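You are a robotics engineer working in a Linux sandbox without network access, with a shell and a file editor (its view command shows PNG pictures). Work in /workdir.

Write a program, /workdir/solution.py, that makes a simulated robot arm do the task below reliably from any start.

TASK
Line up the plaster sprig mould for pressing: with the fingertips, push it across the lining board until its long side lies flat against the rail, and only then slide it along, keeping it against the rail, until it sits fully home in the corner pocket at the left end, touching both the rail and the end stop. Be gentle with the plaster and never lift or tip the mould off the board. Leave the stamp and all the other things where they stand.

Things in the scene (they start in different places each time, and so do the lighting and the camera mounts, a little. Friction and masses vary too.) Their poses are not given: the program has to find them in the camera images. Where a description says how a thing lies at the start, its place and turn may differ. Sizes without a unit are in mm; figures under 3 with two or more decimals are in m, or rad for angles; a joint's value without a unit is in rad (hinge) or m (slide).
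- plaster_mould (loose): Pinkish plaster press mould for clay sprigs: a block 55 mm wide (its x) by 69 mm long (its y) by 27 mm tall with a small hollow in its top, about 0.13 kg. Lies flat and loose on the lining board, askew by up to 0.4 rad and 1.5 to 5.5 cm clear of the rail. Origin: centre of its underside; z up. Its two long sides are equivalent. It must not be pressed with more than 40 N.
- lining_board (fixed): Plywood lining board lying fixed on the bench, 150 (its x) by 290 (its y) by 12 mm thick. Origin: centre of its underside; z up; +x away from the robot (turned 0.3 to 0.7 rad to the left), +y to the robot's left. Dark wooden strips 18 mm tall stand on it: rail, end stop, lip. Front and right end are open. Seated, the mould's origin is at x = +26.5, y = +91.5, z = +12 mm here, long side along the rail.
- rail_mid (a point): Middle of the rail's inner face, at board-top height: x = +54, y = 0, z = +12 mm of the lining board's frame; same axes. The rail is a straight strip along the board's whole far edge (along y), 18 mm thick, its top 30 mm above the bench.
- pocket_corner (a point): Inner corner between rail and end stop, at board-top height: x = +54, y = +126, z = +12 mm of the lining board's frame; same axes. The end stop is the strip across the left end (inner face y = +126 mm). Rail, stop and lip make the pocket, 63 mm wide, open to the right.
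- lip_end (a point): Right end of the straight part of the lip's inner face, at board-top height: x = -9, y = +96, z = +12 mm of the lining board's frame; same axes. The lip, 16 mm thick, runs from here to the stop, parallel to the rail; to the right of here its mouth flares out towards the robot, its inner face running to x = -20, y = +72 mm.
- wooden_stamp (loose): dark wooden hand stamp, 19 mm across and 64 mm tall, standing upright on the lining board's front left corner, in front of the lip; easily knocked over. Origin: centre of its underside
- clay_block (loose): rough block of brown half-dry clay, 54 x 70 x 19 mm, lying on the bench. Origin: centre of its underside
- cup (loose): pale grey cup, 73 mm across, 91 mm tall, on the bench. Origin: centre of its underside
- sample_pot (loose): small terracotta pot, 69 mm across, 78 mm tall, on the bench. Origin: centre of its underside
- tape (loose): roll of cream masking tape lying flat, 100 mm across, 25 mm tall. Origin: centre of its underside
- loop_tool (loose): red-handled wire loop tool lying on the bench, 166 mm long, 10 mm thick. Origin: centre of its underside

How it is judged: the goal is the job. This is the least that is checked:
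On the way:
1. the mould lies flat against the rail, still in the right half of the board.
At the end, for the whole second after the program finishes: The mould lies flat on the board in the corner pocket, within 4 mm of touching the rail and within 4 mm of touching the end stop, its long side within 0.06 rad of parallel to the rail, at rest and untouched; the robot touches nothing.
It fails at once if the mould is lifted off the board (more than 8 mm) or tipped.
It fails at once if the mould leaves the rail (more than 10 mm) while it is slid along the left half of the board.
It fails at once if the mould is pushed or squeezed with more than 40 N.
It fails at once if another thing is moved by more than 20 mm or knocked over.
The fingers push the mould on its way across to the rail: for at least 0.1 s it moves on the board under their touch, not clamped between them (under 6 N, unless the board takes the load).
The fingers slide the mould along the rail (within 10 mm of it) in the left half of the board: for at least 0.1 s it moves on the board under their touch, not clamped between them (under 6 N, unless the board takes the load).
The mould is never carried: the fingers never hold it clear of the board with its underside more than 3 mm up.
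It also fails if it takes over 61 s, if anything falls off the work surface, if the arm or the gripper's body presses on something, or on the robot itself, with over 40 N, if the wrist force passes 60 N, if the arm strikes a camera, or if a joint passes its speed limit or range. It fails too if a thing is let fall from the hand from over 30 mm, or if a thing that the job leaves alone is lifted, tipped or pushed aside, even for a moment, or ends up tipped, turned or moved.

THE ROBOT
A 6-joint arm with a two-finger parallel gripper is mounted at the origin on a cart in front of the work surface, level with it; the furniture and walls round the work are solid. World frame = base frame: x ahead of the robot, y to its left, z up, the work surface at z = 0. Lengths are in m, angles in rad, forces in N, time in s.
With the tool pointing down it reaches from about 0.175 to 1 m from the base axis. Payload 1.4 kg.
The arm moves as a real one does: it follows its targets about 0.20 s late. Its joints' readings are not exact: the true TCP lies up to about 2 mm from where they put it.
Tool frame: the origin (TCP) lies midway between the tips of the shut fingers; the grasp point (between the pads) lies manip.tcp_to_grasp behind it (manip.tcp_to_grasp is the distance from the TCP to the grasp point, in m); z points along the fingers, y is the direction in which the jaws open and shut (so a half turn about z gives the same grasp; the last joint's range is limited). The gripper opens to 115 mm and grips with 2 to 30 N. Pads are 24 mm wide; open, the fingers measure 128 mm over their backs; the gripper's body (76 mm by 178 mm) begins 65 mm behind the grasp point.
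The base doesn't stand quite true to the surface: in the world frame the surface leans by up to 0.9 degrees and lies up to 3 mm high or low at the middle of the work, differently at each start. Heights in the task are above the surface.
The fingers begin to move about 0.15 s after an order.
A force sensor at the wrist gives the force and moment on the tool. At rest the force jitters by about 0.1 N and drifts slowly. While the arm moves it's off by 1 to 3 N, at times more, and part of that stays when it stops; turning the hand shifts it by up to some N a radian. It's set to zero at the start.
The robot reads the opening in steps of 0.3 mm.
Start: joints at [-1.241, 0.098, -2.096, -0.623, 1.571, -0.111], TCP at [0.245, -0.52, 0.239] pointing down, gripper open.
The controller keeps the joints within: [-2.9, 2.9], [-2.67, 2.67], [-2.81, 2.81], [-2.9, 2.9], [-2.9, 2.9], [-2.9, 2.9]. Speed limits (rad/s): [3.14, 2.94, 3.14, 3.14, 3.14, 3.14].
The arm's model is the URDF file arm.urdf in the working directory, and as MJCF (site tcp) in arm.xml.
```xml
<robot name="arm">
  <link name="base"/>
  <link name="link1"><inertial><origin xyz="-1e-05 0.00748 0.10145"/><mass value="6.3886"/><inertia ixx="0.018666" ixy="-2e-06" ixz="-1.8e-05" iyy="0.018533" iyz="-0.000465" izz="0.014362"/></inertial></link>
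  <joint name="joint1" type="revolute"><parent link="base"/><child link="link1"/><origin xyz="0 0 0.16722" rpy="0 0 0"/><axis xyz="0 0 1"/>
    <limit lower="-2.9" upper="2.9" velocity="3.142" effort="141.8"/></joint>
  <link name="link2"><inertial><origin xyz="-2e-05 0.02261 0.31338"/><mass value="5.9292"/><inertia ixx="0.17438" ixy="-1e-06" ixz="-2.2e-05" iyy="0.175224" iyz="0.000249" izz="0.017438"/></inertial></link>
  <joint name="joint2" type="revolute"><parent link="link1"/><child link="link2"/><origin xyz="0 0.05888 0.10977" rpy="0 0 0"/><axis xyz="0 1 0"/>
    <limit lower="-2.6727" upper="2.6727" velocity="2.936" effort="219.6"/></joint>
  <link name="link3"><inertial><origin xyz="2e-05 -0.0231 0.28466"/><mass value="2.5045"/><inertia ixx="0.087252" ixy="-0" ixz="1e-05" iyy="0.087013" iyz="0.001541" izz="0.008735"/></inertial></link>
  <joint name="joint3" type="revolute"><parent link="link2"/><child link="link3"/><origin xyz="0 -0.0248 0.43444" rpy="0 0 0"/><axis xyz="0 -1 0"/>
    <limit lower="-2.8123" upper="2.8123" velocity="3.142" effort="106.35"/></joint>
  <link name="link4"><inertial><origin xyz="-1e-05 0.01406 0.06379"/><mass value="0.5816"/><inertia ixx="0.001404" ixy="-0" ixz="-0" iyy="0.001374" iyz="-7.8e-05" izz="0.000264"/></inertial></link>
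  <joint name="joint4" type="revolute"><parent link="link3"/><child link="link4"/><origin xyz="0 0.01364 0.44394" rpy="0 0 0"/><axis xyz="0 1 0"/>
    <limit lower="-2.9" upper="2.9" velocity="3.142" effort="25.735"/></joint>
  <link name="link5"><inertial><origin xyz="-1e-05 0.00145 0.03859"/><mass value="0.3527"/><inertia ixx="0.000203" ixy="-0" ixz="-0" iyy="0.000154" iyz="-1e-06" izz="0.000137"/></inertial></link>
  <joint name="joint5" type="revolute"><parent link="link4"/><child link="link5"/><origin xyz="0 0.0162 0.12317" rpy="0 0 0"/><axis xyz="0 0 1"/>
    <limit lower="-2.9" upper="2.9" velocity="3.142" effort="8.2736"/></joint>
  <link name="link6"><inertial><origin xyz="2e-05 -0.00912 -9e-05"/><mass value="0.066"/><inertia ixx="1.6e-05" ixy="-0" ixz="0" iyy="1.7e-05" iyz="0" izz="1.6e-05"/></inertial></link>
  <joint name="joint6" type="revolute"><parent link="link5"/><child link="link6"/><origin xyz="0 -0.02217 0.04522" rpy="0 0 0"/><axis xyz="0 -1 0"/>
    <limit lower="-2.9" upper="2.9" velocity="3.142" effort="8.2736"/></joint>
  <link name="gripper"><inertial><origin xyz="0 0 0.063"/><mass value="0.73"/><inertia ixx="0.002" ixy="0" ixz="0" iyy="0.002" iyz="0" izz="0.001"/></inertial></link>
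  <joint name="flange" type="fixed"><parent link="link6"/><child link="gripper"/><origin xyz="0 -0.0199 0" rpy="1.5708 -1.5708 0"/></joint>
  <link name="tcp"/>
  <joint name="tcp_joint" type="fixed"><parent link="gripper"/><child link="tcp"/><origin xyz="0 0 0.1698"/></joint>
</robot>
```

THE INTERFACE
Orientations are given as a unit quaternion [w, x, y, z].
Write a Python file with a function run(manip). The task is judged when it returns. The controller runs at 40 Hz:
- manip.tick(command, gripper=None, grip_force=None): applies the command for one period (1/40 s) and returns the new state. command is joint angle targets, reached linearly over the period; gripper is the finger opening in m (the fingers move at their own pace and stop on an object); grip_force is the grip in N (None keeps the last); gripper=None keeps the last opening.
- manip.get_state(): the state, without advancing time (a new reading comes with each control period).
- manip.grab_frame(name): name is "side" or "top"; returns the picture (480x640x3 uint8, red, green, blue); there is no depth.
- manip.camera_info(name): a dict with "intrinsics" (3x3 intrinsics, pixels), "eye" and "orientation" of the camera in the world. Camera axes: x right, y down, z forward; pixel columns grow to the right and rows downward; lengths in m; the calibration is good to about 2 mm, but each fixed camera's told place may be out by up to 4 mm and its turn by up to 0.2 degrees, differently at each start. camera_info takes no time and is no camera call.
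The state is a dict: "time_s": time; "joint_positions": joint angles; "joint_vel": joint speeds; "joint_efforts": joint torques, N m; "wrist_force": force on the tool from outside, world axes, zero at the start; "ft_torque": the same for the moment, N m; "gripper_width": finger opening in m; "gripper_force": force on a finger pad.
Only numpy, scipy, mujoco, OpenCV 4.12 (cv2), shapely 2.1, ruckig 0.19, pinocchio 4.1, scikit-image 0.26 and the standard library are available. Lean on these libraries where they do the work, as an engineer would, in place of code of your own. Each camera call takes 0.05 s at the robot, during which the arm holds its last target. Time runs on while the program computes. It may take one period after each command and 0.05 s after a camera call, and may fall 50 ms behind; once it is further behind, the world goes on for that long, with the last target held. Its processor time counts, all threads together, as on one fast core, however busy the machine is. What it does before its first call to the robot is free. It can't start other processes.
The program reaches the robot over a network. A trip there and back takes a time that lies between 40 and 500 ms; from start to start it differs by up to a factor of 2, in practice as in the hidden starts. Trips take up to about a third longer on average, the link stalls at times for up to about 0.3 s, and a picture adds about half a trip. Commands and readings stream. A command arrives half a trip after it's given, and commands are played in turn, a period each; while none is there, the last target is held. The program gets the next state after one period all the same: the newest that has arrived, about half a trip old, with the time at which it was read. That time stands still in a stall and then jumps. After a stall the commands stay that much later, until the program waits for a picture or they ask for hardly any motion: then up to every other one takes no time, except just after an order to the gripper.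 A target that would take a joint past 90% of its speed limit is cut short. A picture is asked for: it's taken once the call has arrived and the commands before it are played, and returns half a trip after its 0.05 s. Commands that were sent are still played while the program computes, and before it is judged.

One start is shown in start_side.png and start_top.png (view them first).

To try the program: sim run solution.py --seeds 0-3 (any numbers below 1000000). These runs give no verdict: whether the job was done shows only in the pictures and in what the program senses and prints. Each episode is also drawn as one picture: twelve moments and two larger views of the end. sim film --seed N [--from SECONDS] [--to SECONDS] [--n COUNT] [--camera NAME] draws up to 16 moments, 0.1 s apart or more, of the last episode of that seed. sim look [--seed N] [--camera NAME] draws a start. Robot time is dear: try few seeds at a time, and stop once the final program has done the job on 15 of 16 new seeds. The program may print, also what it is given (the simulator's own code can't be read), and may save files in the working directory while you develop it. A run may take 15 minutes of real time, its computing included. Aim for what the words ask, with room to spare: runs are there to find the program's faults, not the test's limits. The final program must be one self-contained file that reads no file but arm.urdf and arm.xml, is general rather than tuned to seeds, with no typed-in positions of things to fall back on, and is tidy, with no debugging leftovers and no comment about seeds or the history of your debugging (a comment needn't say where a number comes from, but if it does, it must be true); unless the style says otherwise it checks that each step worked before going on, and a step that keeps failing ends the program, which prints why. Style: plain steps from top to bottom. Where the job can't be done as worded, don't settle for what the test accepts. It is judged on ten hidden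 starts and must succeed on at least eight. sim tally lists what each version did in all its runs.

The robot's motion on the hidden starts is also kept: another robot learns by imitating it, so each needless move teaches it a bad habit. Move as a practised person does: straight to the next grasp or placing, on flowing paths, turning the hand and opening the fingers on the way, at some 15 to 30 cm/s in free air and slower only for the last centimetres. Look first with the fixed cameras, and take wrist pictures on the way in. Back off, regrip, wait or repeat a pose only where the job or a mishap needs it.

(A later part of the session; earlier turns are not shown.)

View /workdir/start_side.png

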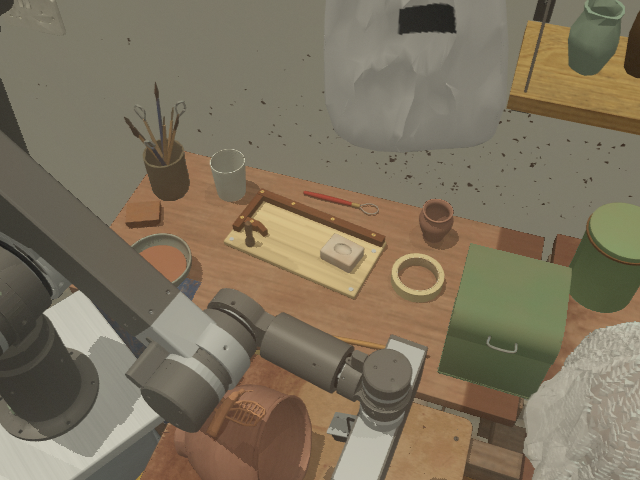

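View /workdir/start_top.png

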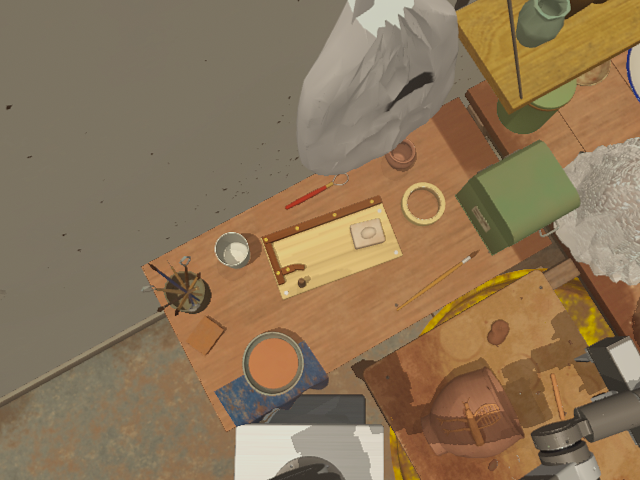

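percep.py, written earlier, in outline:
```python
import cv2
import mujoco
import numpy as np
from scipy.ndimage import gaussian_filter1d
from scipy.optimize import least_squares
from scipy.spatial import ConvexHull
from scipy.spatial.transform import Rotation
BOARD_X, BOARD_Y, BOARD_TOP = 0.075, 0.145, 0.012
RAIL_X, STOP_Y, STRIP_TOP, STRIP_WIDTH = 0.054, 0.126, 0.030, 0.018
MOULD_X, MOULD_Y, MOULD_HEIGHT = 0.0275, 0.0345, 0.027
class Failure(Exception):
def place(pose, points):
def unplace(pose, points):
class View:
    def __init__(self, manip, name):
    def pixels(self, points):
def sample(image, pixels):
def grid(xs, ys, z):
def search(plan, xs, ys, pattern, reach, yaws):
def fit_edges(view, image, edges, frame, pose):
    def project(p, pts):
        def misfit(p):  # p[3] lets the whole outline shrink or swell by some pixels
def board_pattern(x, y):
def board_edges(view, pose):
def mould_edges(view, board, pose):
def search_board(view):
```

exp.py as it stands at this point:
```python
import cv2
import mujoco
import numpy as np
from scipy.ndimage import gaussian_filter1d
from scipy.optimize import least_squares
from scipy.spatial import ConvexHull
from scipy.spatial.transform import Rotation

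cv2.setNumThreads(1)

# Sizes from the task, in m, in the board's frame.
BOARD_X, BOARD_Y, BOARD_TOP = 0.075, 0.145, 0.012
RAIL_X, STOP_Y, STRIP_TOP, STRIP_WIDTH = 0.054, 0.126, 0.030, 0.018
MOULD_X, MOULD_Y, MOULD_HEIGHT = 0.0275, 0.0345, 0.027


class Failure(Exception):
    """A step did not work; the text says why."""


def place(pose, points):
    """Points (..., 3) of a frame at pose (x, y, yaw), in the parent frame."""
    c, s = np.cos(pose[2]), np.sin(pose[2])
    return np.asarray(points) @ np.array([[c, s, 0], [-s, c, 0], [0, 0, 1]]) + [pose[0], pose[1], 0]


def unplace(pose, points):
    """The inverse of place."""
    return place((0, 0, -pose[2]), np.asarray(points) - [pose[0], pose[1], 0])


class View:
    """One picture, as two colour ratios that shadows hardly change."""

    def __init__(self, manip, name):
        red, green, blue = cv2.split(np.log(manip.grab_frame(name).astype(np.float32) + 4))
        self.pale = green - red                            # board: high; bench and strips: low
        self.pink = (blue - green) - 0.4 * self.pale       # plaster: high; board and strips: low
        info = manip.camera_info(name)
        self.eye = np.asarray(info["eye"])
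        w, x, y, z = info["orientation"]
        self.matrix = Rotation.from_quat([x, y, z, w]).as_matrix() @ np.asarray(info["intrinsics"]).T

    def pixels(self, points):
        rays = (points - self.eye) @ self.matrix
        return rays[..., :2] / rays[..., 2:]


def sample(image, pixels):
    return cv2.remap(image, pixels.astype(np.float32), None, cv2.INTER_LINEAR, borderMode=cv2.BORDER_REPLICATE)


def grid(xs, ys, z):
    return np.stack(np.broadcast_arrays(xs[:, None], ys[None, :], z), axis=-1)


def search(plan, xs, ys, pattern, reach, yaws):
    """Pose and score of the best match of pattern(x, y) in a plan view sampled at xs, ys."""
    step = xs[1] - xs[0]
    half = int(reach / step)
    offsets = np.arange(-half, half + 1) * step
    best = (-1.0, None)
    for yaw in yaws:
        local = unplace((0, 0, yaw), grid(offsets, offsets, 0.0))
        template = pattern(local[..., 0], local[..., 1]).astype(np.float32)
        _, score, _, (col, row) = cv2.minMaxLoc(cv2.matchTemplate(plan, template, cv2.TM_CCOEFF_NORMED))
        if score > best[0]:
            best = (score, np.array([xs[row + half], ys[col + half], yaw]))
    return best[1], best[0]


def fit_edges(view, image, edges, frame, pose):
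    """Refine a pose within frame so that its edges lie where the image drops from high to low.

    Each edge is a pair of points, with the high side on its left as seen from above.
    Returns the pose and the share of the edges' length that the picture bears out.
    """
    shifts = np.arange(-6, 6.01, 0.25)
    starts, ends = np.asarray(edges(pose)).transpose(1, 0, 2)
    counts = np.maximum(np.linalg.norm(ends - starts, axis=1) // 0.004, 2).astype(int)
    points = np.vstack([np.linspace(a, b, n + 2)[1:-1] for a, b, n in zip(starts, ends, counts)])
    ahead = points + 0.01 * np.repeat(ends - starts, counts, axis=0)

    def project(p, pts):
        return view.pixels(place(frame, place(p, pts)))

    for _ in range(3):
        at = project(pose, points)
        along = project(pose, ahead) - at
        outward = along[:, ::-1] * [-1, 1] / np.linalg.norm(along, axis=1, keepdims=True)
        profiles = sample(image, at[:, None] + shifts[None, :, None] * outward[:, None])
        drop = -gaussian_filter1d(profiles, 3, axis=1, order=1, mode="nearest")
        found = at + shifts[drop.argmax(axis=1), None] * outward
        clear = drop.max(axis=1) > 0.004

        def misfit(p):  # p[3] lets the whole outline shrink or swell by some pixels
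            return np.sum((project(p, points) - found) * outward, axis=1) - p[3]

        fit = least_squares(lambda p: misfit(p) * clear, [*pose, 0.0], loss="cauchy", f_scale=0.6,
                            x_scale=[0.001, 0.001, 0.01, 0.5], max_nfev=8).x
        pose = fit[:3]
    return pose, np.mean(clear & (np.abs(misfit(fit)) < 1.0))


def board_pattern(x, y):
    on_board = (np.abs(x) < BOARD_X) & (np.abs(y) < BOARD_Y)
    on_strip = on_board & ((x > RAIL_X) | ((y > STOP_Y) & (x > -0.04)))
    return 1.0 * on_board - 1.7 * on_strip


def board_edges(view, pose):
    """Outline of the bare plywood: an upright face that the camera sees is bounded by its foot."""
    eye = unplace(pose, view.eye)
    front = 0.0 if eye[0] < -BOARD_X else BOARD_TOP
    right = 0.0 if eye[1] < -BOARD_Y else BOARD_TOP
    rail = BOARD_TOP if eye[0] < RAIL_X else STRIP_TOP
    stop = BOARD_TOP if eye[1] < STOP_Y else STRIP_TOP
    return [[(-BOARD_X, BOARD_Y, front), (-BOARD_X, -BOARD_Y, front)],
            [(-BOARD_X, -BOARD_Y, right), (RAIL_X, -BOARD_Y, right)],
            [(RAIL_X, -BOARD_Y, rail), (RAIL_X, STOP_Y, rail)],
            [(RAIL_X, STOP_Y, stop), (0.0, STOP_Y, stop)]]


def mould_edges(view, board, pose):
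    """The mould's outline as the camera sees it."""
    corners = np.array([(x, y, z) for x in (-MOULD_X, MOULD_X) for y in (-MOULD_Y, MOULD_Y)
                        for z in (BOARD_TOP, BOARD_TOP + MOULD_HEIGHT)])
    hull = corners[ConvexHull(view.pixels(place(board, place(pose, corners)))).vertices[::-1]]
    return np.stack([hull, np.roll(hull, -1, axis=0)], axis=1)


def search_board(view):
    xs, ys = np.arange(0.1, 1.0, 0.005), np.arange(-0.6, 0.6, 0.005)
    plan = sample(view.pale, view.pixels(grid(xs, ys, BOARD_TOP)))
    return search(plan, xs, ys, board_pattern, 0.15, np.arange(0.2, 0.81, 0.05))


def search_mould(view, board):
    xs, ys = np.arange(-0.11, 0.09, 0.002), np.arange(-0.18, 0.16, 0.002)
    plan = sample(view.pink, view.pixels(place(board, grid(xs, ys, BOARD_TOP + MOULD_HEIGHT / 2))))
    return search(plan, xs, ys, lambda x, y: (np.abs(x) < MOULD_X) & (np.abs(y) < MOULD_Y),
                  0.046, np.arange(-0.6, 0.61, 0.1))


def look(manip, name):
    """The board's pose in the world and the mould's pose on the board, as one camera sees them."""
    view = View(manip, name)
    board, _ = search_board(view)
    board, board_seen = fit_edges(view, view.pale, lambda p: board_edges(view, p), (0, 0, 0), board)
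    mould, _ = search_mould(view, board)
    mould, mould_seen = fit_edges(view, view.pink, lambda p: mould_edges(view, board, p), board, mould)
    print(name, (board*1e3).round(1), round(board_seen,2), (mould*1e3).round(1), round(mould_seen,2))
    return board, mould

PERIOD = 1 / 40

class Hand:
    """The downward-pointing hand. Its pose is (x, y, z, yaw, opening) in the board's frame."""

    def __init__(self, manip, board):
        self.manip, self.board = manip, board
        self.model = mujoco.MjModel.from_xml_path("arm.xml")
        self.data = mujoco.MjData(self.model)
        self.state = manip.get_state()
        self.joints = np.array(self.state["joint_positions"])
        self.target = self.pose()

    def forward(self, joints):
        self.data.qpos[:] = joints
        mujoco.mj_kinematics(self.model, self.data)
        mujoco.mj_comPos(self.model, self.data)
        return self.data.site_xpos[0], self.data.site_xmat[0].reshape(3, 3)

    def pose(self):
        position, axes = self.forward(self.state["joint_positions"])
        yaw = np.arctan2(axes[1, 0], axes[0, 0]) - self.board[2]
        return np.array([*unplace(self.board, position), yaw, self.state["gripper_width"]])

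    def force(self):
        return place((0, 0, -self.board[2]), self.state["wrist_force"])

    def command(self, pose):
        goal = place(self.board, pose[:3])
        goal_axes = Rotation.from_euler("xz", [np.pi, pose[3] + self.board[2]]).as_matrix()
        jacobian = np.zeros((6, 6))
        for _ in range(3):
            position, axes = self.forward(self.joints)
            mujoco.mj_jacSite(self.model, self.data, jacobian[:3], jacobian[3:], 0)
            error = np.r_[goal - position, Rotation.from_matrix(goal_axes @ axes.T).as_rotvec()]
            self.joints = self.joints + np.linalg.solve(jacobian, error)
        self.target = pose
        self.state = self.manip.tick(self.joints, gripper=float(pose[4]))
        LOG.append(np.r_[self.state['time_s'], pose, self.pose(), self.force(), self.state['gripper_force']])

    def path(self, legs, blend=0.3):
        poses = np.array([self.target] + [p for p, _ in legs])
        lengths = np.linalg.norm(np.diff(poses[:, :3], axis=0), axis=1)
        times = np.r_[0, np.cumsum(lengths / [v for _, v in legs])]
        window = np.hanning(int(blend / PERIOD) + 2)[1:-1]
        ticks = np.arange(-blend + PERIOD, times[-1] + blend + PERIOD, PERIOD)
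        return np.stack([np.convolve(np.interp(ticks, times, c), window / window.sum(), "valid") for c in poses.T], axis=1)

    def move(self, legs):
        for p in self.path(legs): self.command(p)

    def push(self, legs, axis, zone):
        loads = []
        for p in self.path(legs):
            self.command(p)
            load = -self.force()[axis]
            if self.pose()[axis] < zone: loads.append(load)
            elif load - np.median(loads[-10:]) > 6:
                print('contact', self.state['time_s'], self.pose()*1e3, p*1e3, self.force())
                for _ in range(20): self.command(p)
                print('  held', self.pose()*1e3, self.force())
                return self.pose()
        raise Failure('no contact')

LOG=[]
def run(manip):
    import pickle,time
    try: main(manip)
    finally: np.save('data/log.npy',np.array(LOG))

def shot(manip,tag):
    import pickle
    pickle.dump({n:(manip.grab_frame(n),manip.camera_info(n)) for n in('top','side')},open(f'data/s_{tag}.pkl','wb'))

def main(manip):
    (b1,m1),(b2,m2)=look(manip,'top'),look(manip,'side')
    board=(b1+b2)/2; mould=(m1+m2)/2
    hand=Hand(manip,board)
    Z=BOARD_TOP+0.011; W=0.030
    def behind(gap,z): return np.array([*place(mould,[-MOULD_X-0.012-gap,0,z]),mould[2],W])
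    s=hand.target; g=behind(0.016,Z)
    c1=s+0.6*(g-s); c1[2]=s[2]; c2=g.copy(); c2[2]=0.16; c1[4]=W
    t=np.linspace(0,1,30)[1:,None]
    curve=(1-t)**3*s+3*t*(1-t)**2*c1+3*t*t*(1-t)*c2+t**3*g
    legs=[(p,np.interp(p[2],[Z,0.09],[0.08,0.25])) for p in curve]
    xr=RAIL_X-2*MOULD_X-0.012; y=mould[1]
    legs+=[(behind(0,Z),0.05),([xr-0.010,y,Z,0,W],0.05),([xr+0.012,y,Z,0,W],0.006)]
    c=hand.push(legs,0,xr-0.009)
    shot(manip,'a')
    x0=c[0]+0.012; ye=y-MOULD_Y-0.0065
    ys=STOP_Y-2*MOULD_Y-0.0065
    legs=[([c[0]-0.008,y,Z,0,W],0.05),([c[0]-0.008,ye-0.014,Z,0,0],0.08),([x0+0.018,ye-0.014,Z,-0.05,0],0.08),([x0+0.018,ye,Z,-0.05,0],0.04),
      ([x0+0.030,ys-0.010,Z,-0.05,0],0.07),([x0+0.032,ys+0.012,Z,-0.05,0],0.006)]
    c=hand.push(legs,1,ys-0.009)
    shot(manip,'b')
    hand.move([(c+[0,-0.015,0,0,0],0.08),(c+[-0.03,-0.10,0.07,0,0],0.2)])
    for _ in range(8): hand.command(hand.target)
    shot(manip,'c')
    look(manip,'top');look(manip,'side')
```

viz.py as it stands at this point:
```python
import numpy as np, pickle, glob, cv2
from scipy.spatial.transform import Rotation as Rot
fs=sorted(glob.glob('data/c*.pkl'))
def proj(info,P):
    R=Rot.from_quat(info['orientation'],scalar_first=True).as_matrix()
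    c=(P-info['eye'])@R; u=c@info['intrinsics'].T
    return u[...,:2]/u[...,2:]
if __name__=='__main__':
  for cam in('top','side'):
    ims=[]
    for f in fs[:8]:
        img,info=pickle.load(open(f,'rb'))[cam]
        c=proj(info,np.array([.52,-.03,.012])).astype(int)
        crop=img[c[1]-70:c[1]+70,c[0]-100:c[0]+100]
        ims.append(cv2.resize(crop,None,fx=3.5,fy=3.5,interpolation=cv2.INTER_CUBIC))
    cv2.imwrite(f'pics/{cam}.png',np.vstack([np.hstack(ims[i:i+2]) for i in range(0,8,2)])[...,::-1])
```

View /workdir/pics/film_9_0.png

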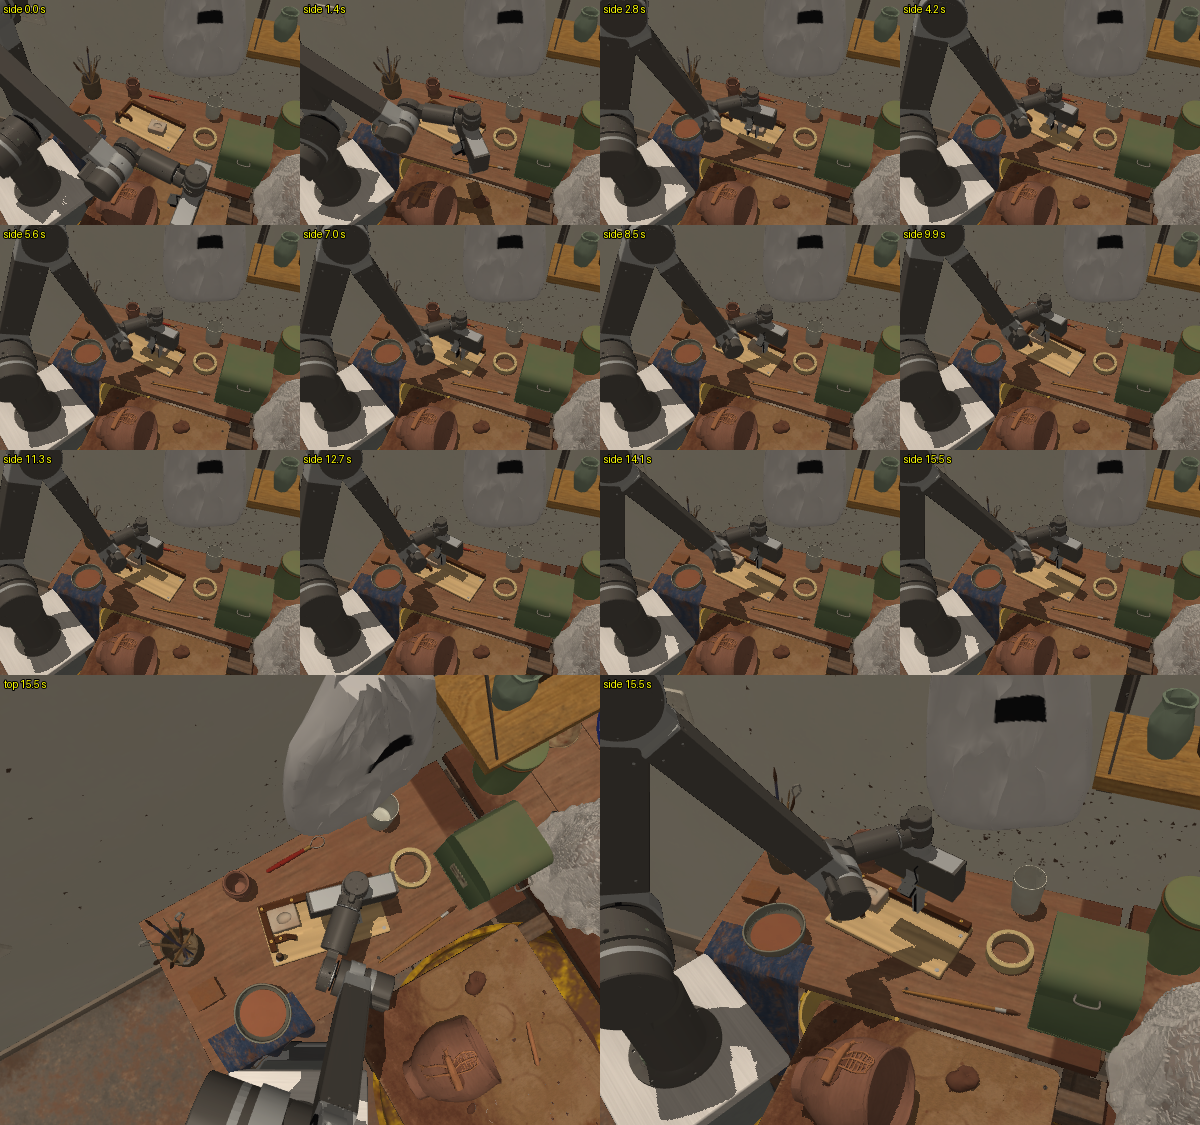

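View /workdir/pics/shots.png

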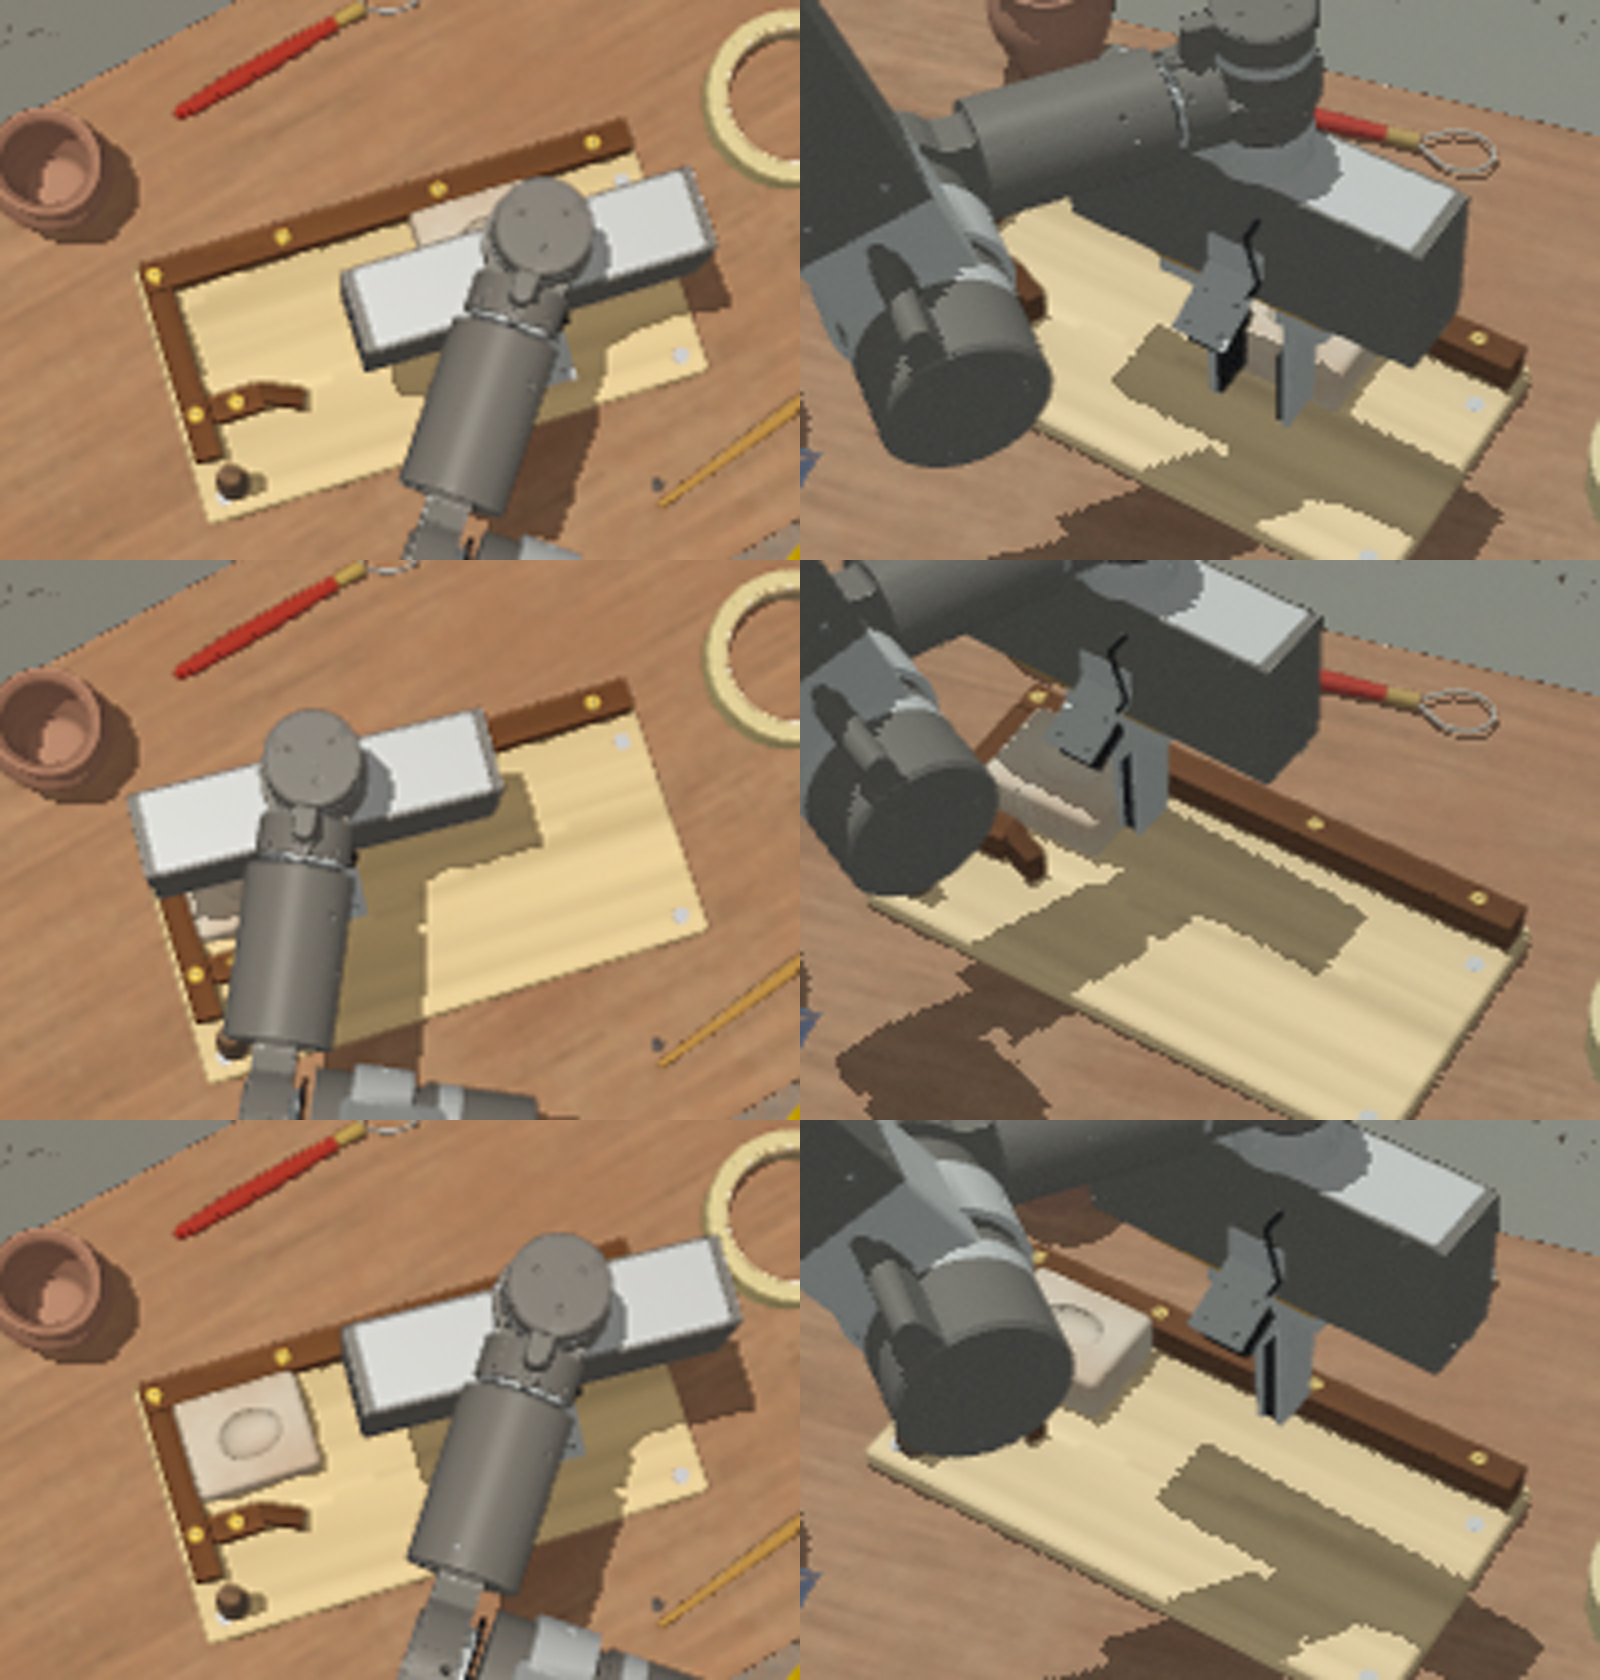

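```bash
cd /workdir; python3 - <<'E'
from viz import *
from percep import *
np.set_printoptions(precision=1,suppress=True)
d=pickle.load(open('data/s_a.pkl','rb'))
def ray(n,u):
    img,i=d[n];c=proj(i,np.array([.51,-.05,.03])).astype(int)
    u=(np.array(u)+.5)/4-.5+c-[100,75]
    R=Rot.from_quat(i['orientation'],scalar_first=True).as_matrix();r=R@np.linalg.solve(i['intrinsics'],[*u,1]);return i['eye'],r/np.linalg.norm(r)
def tri(a,b):
    A=0;B=0
    for e,r in(ray('top',a),ray('side',np.array(b)-[800,0])):
        P=np.eye(3)-np.outer(r,r);A=A+P;B=B+P@e
    return unplace((.502,-.056,.301),np.linalg.solve(A,B))*1e3-[-14,-46,23]
print('bracket corner rel tcp',tri((577,378),(1228,350)))
class M:
    def __init__(s,d): s.d=d
    def grab_frame(s,n): return s.d[n][0]
    def camera_info(s,n): return s.d[n][1]
v=View(M(pickle.load(open('data/s_c.pkl','rb'))),'top');b=np.array([.5047,-.0576,.3031])
m,sc=search_mould(v,b);print(m*1e3,sc);m,q=fit_edges(v,v.pink,lambda p:mould_edges(v,b,p),b,m);print(m*1e3,q)
# stamp positions
for f in fs:
    D=pickle.load(open(f,'rb'));v=View(M(D),'top');b,_=search_board(v);b,_=fit_edges(v,v.pale,lambda p:board_edges(v,p),(0,0,0),b)
    xs,ys=np.arange(-.075,-.035,.001),np.arange(.03,.135,.001)
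    g=cv2.GaussianBlur(sample(D['top'][0][...,0].astype(np.float32),v.pixels(place(b,grid(xs,ys,.035)))),(0,0),5)
    i,j=np.unravel_index(g.argmin(),g.shape);print('stamp',xs[i].round(3),ys[j].round(3))
E
```

```text
bracket corner rel tcp [-53. -15.  95.]
[28. 92. -0.] 0.8072970509529114
[26.5 91.5  9.2] 0.9444444444444444
stamp -0.06 0.095
stamp -0.061 0.092
stamp -0.066 0.112
stamp -0.062 0.123
stamp -0.061 0.125
stamp -0.067 0.124
stamp -0.061 0.094
stamp -0.065 0.091
```

```bash
cd /workdir; cat > solution.py <<'E'
"""Push the plaster mould across to the rail, then slide it along the rail into the pocket.

The fixed cameras find the board and the mould. Two spread fingertips square the mould
against the rail; the hand then goes round its corner and the shut fingers slide it home.
Each push ends by touch, and a last picture checks the result. Units are m, rad, s and N.
"""
import cv2
import mujoco
import numpy as np
from scipy.ndimage import gaussian_filter1d
from scipy.optimize import least_squares
from scipy.spatial import ConvexHull
from scipy.spatial.transform import Rotation

# Sizes from the task, in the board's frame; _X and _Y of the board and the mould are half sizes.
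BOARD_X, BOARD_Y, BOARD_TOP = 0.075, 0.145, 0.012
RAIL_X, STOP_Y, STRIP_TOP = 0.054, 0.126, 0.030
MOULD_X, MOULD_Y, MOULD_HEIGHT = 0.0275, 0.0345, 0.027
PAD_HALF_WIDTH, FINGER_THICKNESS = 0.012, 0.0065
PERIOD = 1 / 40

# How the hand pushes.
PUSH_Z = BOARD_TOP + 0.011   # fingertips clear of the board, below the top of the rail
SPREAD = 0.030               # finger opening for the push across
STAND_OFF = 0.015            # gap to the mould before a push
TOE_IN = -0.05               # turn of the hand that steers the sliding mould towards the rail
AIR_SPEED, NEAR_SPEED, ACROSS_SPEED, SLIDE_SPEED, CREEP_SPEED = 0.25, 0.10, 0.05, 0.09, 0.008
BLEND_TIME = 0.3             # corners and changes of speed are rounded over this time
CREEP_ZONE = 0.010           # how far the rail or the stop may be from where the cameras put it
MAX_LEAD = 0.002             # the creeping target's lead over the arm, which bounds the force
PAD_LIMIT, WRIST_LIMIT = 2.0, 20.0

# What counts as done.
MIN_SEEN = 0.6               # share of an outline that a picture must bear out
MAX_GAP, MAX_SKEW = 0.0025, 0.04
TRIES = 3


class Failure(Exception):
    """The job cannot go on; the text says why."""


def place(pose, points):
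    """Points (..., 3) of a frame at pose (x, y, yaw), in the parent frame."""
    c, s = np.cos(pose[2]), np.sin(pose[2])
    return np.asarray(points) @ np.array([[c, s, 0], [-s, c, 0], [0, 0, 1]]) + [pose[0], pose[1], 0]


def unplace(pose, points):
    """The inverse of place."""
    return place((0, 0, -pose[2]), np.asarray(points) - [pose[0], pose[1], 0])


# ---------------------------------------------------------------- seeing

class View:
    """One picture, as two colour ratios that shadows hardly change."""

    def __init__(self, manip, name):
        red, green, blue = cv2.split(np.log(manip.grab_frame(name).astype(np.float32) + 4))
        self.pale = green - red                         # plywood: high; bench and strips: low
        self.pink = blue - green - 0.4 * self.pale      # plaster: high; plywood and strips: low
        info = manip.camera_info(name)
        w, x, y, z = info["orientation"]
        self.eye = np.asarray(info["eye"])
        self.matrix = Rotation.from_quat([x, y, z, w]).as_matrix() @ np.asarray(info["intrinsics"]).T

    def pixels(self, points):
        rays = (points - self.eye) @ self.matrix
        return rays[..., :2] / rays[..., 2:]


def sample(image, pixels):
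    return cv2.remap(image, pixels.astype(np.float32), None, cv2.INTER_LINEAR,
                     borderMode=cv2.BORDER_REPLICATE)


def grid(xs, ys, z):
    return np.stack(np.broadcast_arrays(xs[:, None], ys[None, :], z), axis=-1)


def search(plan, xs, ys, pattern, reach, yaws):
    """The pose at which pattern(x, y) best matches a plan view sampled at xs, ys."""
    step = xs[1] - xs[0]
    half = int(reach / step)
    offsets = np.arange(-half, half + 1) * step
    matches = []
    for yaw in yaws:
        local = unplace((0, 0, yaw), grid(offsets, offsets, 0.0))
        template = pattern(local[..., 0], local[..., 1]).astype(np.float32)
        _, score, _, (col, row) = cv2.minMaxLoc(cv2.matchTemplate(plan, template, cv2.TM_CCOEFF_NORMED))
        matches.append((score, xs[row + half], ys[col + half], yaw))
    return np.array(max(matches)[1:])


def fit_edges(view, image, edges, frame, pose):
    """Refine a pose within frame until its edges lie where the image drops from high to low.

    Each edge is a pair of points, with the high side on its left as seen from above.
    Returns None if the picture does not bear out enough of the edges.
    """
    shifts = np.arange(-6, 6.01, 0.25)
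    starts, ends = np.asarray(edges).transpose(1, 0, 2)
    counts = np.maximum(np.linalg.norm(ends - starts, axis=1) // 0.004, 2).astype(int)
    points = np.vstack([np.linspace(a, b, n + 2)[1:-1] for a, b, n in zip(starts, ends, counts)])
    ahead = points + 0.01 * np.repeat(ends - starts, counts, axis=0)

    def project(p, local):
        return view.pixels(place(frame, place(p, local)))

    for _ in range(3):
        at = project(pose, points)
        along = project(pose, ahead) - at
        outward = along[:, ::-1] * [-1, 1] / np.linalg.norm(along, axis=1, keepdims=True)
        profiles = sample(image, at[:, None] + shifts[None, :, None] * outward[:, None])
        drop = -gaussian_filter1d(profiles, 3, axis=1, order=1, mode="nearest")
        found = at + shifts[drop.argmax(axis=1), None] * outward
        clear = drop.max(axis=1) > 0.004

        def misfit(p):  # p[3] lets the whole outline shrink or swell, in pixels
            return np.sum((project(p, points) - found) * outward, axis=1) - p[3]

        fit = least_squares(lambda p: misfit(p) * clear, [*pose, 0.0], loss="cauchy", f_scale=0.6,
                            x_scale=[0.001, 0.001, 0.01, 0.5], max_nfev=8).x
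        pose = fit[:3]
    return pose if np.mean(clear & (np.abs(misfit(fit)) < 1.0)) >= MIN_SEEN else None


def find_board(view):
    """The board's pose in the world, or None."""
    def pattern(x, y):
        board = (np.abs(x) < BOARD_X) & (np.abs(y) < BOARD_Y)
        strips = board & ((x > RAIL_X) | ((y > STOP_Y) & (x > -BOARD_X / 2)))
        return 1.0 * board - 1.7 * strips

    xs, ys = np.arange(0.1, 1.0, 0.005), np.arange(-0.6, 0.6, 0.005)
    plan = sample(view.pale, view.pixels(grid(xs, ys, BOARD_TOP)))
    pose = search(plan, xs, ys, pattern, 0.15, np.arange(0.2, 0.81, 0.05))

    # The outline of the bare plywood: an upright face that the camera sees ends at its foot.
    eye = unplace(pose, view.eye)
    front = 0.0 if eye[0] < -BOARD_X else BOARD_TOP
    right = 0.0 if eye[1] < -BOARD_Y else BOARD_TOP
    rail = BOARD_TOP if eye[0] < RAIL_X else STRIP_TOP
    stop = BOARD_TOP if eye[1] < STOP_Y else STRIP_TOP
    edges = [[(-BOARD_X, BOARD_Y, front), (-BOARD_X, -BOARD_Y, front)],
             [(-BOARD_X, -BOARD_Y, right), (RAIL_X, -BOARD_Y, right)],
             [(RAIL_X, -BOARD_Y, rail), (RAIL_X, STOP_Y, rail)],
             [(RAIL_X, STOP_Y, stop), (0.0, STOP_Y, stop)]]
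    return fit_edges(view, view.pale, edges, (0, 0, 0), pose)


def find_mould(view, board, y_from=-BOARD_Y):
    """The mould's pose on the board, left of y_from, or None."""
    def pattern(x, y):
        return (np.abs(x) < MOULD_X) & (np.abs(y) < MOULD_Y)

    xs = np.arange(-BOARD_X - 0.03, BOARD_X + 0.02, 0.002)
    ys = np.arange(y_from - 0.02, BOARD_Y + 0.01, 0.002)
    plan = sample(view.pink, view.pixels(place(board, grid(xs, ys, BOARD_TOP + MOULD_HEIGHT / 2))))
    pose = search(plan, xs, ys, pattern, 0.046, np.arange(-0.6, 0.61, 0.1))

    corners = np.array([(x, y, z) for x in (-MOULD_X, MOULD_X) for y in (-MOULD_Y, MOULD_Y)
                        for z in (BOARD_TOP, BOARD_TOP + MOULD_HEIGHT)])
    outline = corners[ConvexHull(view.pixels(place(board, place(pose, corners)))).vertices[::-1]]
    edges = np.stack([outline, np.roll(outline, -1, axis=0)], axis=1)
    return fit_edges(view, view.pink, edges, board, pose)


def first_look(manip):
    """The board's pose and the mould's, from both cameras, and the board's from the top one alone."""
    for _ in range(TRIES):
        sightings = {}
        for name in ("top", "side"):
            view = View(manip, name)
            board = find_board(view)
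            mould = None if board is None else find_mould(view, board)
            if mould is not None:
                sightings[name] = (board, mould)
        if "top" in sightings:
            top_board = sightings["top"][0]
            agreeing = [s for s in sightings.values() if np.linalg.norm(s[0][:2] - top_board[:2]) < 0.02]
            board, mould = np.mean(agreeing, axis=0)
            return board, mould, top_board
    raise Failure("the top camera does not show the board with the mould on it")


def look_again(manip, hand, top_board):
    """The mould's pose, once the hand has withdrawn to its right."""
    for _ in range(TRIES):
        mould = find_mould(View(manip, "top"), top_board, y_from=hand.target[1] + 0.07)
        if mould is not None:
            return mould
    raise Failure("the top camera no longer shows the mould")


def on_rail(mould):
    return abs(RAIL_X - MOULD_X - mould[0]) < MAX_GAP and abs(mould[2]) < MAX_SKEW


def at_stop(mould):
    return abs(STOP_Y - MOULD_Y - mould[1]) < MAX_GAP


def describe(mould):
    return (f"{1000 * (RAIL_X - MOULD_X - mould[0]):.1f} mm from the rail, "
            f"{1000 * (STOP_Y - MOULD_Y - mould[1]):.1f} mm from the stop, askew by {mould[2]:.3f} rad")


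# ---------------------------------------------------------------- moving

class Hand:
    """The downward-pointing hand. Its pose is (x, y, z, yaw, opening) in the board's frame.

    A route is a list of legs, each a pose and the speed at which to go there.
    """

    def __init__(self, manip, model, board):
        self.manip, self.model, self.board = manip, model, board
        self.data = mujoco.MjData(model)
        self.state = manip.get_state()
        self.joints = np.array(self.state["joint_positions"])
        self.target = self.pose()
        self.pressing = False

    def forward(self, joints):
        self.data.qpos[:] = joints
        mujoco.mj_kinematics(self.model, self.data)
        mujoco.mj_comPos(self.model, self.data)
        return self.data.site("tcp").xpos, self.data.site("tcp").xmat.reshape(3, 3)

    def pose(self):
        """Where the hand was at the last reading."""
        position, axes = self.forward(self.state["joint_positions"])
        yaw = np.arctan2(axes[1, 0], axes[0, 0]) - self.board[2]
        return np.array([*unplace(self.board, position), yaw, self.state["gripper_width"]])

    def step(self, pose):
        """Aim at a pose for one period. True if the hand has just met something that resists."""
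        goal = place(self.board, pose[:3])
        goal_axes = Rotation.from_euler("xz", [np.pi, pose[3] + self.board[2]]).as_matrix()
        jacobian = np.zeros((6, 6))
        for _ in range(3):
            position, axes = self.forward(self.joints)
            mujoco.mj_jacSite(self.model, self.data, jacobian[:3], jacobian[3:], self.model.site("tcp").id)
            error = np.r_[goal - position, Rotation.from_matrix(goal_axes @ axes.T).as_rotvec()]
            self.joints = self.joints + np.linalg.solve(jacobian, error)
        opening = None if abs(pose[4] - self.target[4]) < 1e-6 else float(pose[4])
        self.target = pose
        self.state = self.manip.tick(self.joints, gripper=opening)

        was_pressing = self.pressing
        self.pressing = (self.state["gripper_force"] > PAD_LIMIT
                         or np.linalg.norm(self.state["wrist_force"]) > WRIST_LIMIT)
        if self.pressing and not was_pressing:
            self.target = np.r_[self.pose()[:3], pose[3:]]  # give up the lead, to ease the force at once
            return True
        return False

    def follow(self, route):
        """Follow a route with its corners rounded. False if something resisted on the way."""
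        poses = np.array([self.target] + [pose for pose, _ in route])
        lengths = np.linalg.norm(np.diff(poses[:, :3], axis=0), axis=1)
        times = np.r_[0, np.cumsum(lengths / [speed for _, speed in route])]
        window = np.hanning(round(BLEND_TIME / PERIOD) + 2)[1:-1]
        ticks = np.arange(2 - len(window), times[-1] / PERIOD + len(window)) * PERIOD
        path = [np.convolve(np.interp(ticks, times, column), window / window.sum(), "valid")
                for column in poses.T]
        return not any(self.step(pose) for pose in np.transpose(path))

    def creep(self, axis):
        """Push on slowly along an axis of the board. True once the mould stops against something."""
        start = self.target[axis]
        for _ in range(int(3 * CREEP_ZONE / CREEP_SPEED / PERIOD) * 2):
            pose = self.target.copy()
            limit = max(self.pose()[axis], start) + MAX_LEAD
            pose[axis] += np.clip(limit - pose[axis], 0, CREEP_SPEED * PERIOD)
            if self.step(pose):
                return True
            if pose[axis] > start + 2 * CREEP_ZONE + 2 * MAX_LEAD:
                break
        return False

    def settle(self):
        """Let the lagging arm come up to its target."""
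        for _ in range(int(1 / PERIOD)):
            if np.linalg.norm(self.pose()[:3] - self.target[:3]) < 0.005:
                break
            self.step(self.target)


def swoop(start, goal):
    """A route through the air that stays high at first and comes down onto the goal from above."""
    first = start + 0.6 * (goal - start)
    first[2], first[4] = start[2], goal[4]
    second = goal.copy()
    second[2] = goal[2] + 0.6 * (start[2] - goal[2])
    t = np.linspace(0, 1, 40)[1:, None]
    curve = (1 - t) ** 3 * start + 3 * t * (1 - t) ** 2 * first + 3 * t ** 2 * (1 - t) * second + t ** 3 * goal
    return [(pose, np.interp(pose[2] - goal[2], [0, 0.06], [0.7 * NEAR_SPEED, AIR_SPEED])) for pose in curve]


def push_across(hand, mould):
    """Meet the mould's long side squarely and turn it parallel while pushing it to the rail.

    True if it stopped where the rail is.
    """
    def behind(gap):
        return np.array([*place(mould, (-MOULD_X - PAD_HALF_WIDTH - gap, 0, PUSH_Z)), mould[2], SPREAD])

    near_rail = np.array([RAIL_X - 2 * MOULD_X - PAD_HALF_WIDTH - CREEP_ZONE, mould[1], PUSH_Z, 0, SPREAD])
    route = swoop(hand.target, behind(STAND_OFF))
    if behind(0)[0] < near_rail[0]:
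        route.append((behind(0), ACROSS_SPEED))
    route.append((near_rail, ACROSS_SPEED))
    return hand.follow(route) and hand.creep(axis=0)


def slide_along(hand, side_x, end_y):
    """Slide the mould, whose near side is at side_x and right end at end_y, to the stop.

    The fingers push nearer than its middle, which holds its leading corner on the rail, and
    drift towards the rail as they go, which holds its trailing corner there by friction.
    """
    touch = np.array([side_x + 0.018, end_y - FINGER_THICKNESS, PUSH_Z, TOE_IN, 0])
    behind = touch - [0, STAND_OFF, 0, 0, 0]
    near_stop = np.array([side_x + 0.030, STOP_Y - 2 * MOULD_Y - FINGER_THICKNESS - CREEP_ZONE, PUSH_Z, TOE_IN, 0])
    if hand.target[2] > BOARD_TOP + MOULD_HEIGHT:
        route = swoop(hand.target, behind)
    else:  # from the long side round the corner, shutting the fingers on the way
        off_side = hand.target - [0.008, 0, 0, 0, 0]
        corner = np.array([off_side[0], behind[1], PUSH_Z, 0, 0])
        route = [(off_side, ACROSS_SPEED), (corner, NEAR_SPEED), (behind, NEAR_SPEED)]
    if touch[1] < near_stop[1]:
        route.append((touch, ACROSS_SPEED))
    route.append((near_stop, SLIDE_SPEED))
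    return hand.follow(route) and hand.creep(axis=1)


def withdraw(hand, axis, mould_y):
    """Back off from a push along an axis, then rise to the mould's right, out of the top camera's way."""
    off = hand.target.copy()
    off[axis] -= 0.012
    above = off.copy()
    above[axis] -= 0.015
    above[2] = max(off[2], BOARD_TOP + MOULD_HEIGHT + 0.012)
    aside = np.array([-0.01, mould_y - 0.14, 0.11, off[3], off[4]])
    if not hand.follow([(off, NEAR_SPEED), (above, 1.5 * NEAR_SPEED), (aside, AIR_SPEED)]):
        hand.step(hand.target)
        raise Failure("the hand met something as it withdrew")
    hand.settle()


# ---------------------------------------------------------------- the job

def seat_mould(manip):
    model = mujoco.MjModel.from_xml_path("arm.xml")

    # 1. Find the board and the mould.
    board, mould, top_board = first_look(manip)
    hand = Hand(manip, model, board)

    # 2. Push the mould across until the rail stops it; look again only if touch leaves a doubt.
    for _ in range(TRIES):
        if push_across(hand, mould):
            side_x = hand.target[0] + PAD_HALF_WIDTH
            break
        withdraw(hand, 0, mould[1])
        mould = look_again(manip, hand, top_board)
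        print(f"The push across did not end at the rail by touch: the mould is {describe(mould)}.")
        if on_rail(mould):
            side_x = mould[0] - MOULD_X
            break
    else:
        raise Failure("the mould will not lie flat against the rail")

    # 3. Slide it along the rail to the stop, withdraw, and see that it is home.
    for _ in range(TRIES):
        if not slide_along(hand, side_x, mould[1] - MOULD_Y):
            print("The slide did not end at the stop by touch.")
        withdraw(hand, 1, hand.target[1] + FINGER_THICKNESS + MOULD_Y)
        mould = look_again(manip, hand, top_board)
        if on_rail(mould) and at_stop(mould):
            print(f"Done: the mould is {describe(mould)}.")
            return
        print(f"Not home yet: the mould is {describe(mould)}.")
        if RAIL_X - MOULD_X - mould[0] > 2 * MAX_GAP:
            raise Failure("the mould has come away from the rail")
    raise Failure("the mould will not go home into the pocket")


def run(manip):
    cv2.setNumThreads(1)
    try:
        seat_mould(manip)
    except Failure as why:
        print(f"Stopped: {why}.")
E
cat > wrap_tail.py <<'E'

_run=run; LOG=[]; _step=Hand.step; _fl=first_look
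def _s(self,pose):
    r=_step(self,pose)
    LOG.append(np.r_[self.state['time_s'],pose,self.pose(),place((0,0,-self.board[2]),self.state['wrist_force']),self.state['gripper_force']])
    if r: print('contact t=%.2f'%self.state['time_s'],(self.pose()*1e3).round(1),'free pad max %.2f'%max(l[-1] for l in LOG[-80:-12]))
    return r
Hand.step=_s
def first_look(m):
    r=_fl(m); print('board',(r[0]*1e3).round(1),'mould',(r[1]*1e3).round(1),'top-mean',((r[2]-r[0])*1e3).round(1)); global TAG; TAG='%d_%d'%(r[0][0]*1e3,r[0][2]*1e3); return r
def run(m):
    try: _run(m)
    finally: np.save('data/log_%s.npy'%TAG,np.array(LOG))
E
cat solution.py wrap_tail.py > exp.py
python3 - <<'E'
from solution import *
import pickle,glob
class M:
    def __init__(s,d): s.d=d
    def grab_frame(s,n): return s.d[n][0]
    def camera_info(s,n): return s.d[n][1]
for f in sorted(glob.glob('data/c*.pkl')):
    print([(x*1e3).round(1) for x in first_look(M(pickle.load(open(f,'rb'))))])
E
sim run exp.py --seeds 1-4
```

```text
[array([504.1, -66.2, 534.6]), array([ -26.6,  -72. , -274.2]), array([504.1, -65.9, 533.9])]
[array([505.7,  -9.4, 675.6]), array([-20.1, -72.3, -71.9]), array([503.1,  -5.4, 677.9])]
[array([543. , -41.9, 332.9]), array([ -12.7,  -56.3, -359.6]), array([543.1, -44.6, 334.2])]
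[array([502.1, -56.2, 301.2]), array([ -6.2, -46.1, 188.1]), array([504.7, -57.6, 303.1])]
[array([525.6, -37.7, 497. ]), array([ -1.6, -76.8,  20.8]), array([523.9, -37.5, 495.6])]
[array([484.4,  53.1, 409.5]), array([ -29.5,  -75. , -360.3]), array([482.5,  51.7, 410.9])]
[array([499.3, -25.7, 447.4]), array([  -1.2,  -61.3, -139.3]), array([497. , -28.9, 450.6])]
[array([490.4, -46.7, 482.8]), array([ -3.8, -62.1,   3.1]), array([492.2, -48.5, 487. ])]
seed 1: ran (13.19 s)
  peaks (forces smoothed over 0.04 s; joint_speed as a share of its limit): {'wrist_N': 12.12, 'joint_speed': 0.21}
  printed:
    board [505.7  -9.4 675.6] mould [-20.1 -72.3 -71.9] top-mean [-2.6  4.   2.3]
    contact t=5.68 [-13.  -72.3  22.9  -0.1  30. ] free pad max 0.40
    contact t=10.56 [ 29.1  48.7  23.2 -50.2   0.6] free pad max 0.40
    Done: the mould is 0.1 mm from the rail, 0.5 mm from the stop, askew by -0.003 rad.
seed 2: ran (12.27 s)
  peaks (forces smoothed over 0.04 s; joint_speed as a share of its limit): {'wrist_N': 16.51, 'joint_speed': 0.21}
  printed:
    board [543.  -41.9 332.9] mould [ -12.7  -56.3 -359.6] top-mean [ 0.1 -2.6  1.3]
    contact t=5.03 [-17.8 -56.2  23.    0.2  30. ] free pad max 0.66
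    contact t=9.59 [ 24.2  47.   23.1 -50.2   0.6] free pad max 0.67
    Done: the mould is 0.4 mm from the rail, 0.2 mm from the stop, askew by -0.000 rad.
seed 3: ran (14.14 s)
  peaks (forces smoothed over 0.04 s; joint_speed as a share of its limit): {'wrist_N': 12.41, 'joint_speed': 0.22}
  printed:
    board [504.1 -66.2 534.6] mould [ -26.6  -72.  -274.2] top-mean [ 0.1  0.3 -0.7]
    contact t=5.83 [-11.7 -72.   23.   -0.1  30. ] free pad max 0.52
    contact t=11.45 [ 30.4  52.6  23.3 -50.3   0.6] free pad max 0.41
    Done: the mould is 0.3 mm from the rail, 0.0 mm from the stop, askew by -0.004 rad.
seed 4: ran (13.56 s)
  peaks (forces smoothed over 0.04 s; joint_speed as a share of its limit): {'wrist_N': 12.93, 'joint_speed': 0.2}
  printed:
    board [525.6 -37.7 497. ] mould [ -1.6 -76.8  20.8] top-mean [-1.7  0.2 -1.4]
    contact t=6.12 [-10.7 -76.8  22.9  -0.1  30. ] free pad max 0.39
    contact t=10.92 [ 31.4  47.7  23.2 -50.3   0.6] free pad max 0.36
    Done: the mould is -0.1 mm from the rail, -0.0 mm from the stop, askew by 0.008 rad.
seed 1 drawn, picture: /workdir/pics/film_13_1.png
seed 2 drawn, picture: /workdir/pics/film_13_2.png
seed 3 drawn, picture: /workdir/pics/film_13_3.png
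seed 4 drawn, picture: /workdir/pics/film_13_4.png
4 run
```

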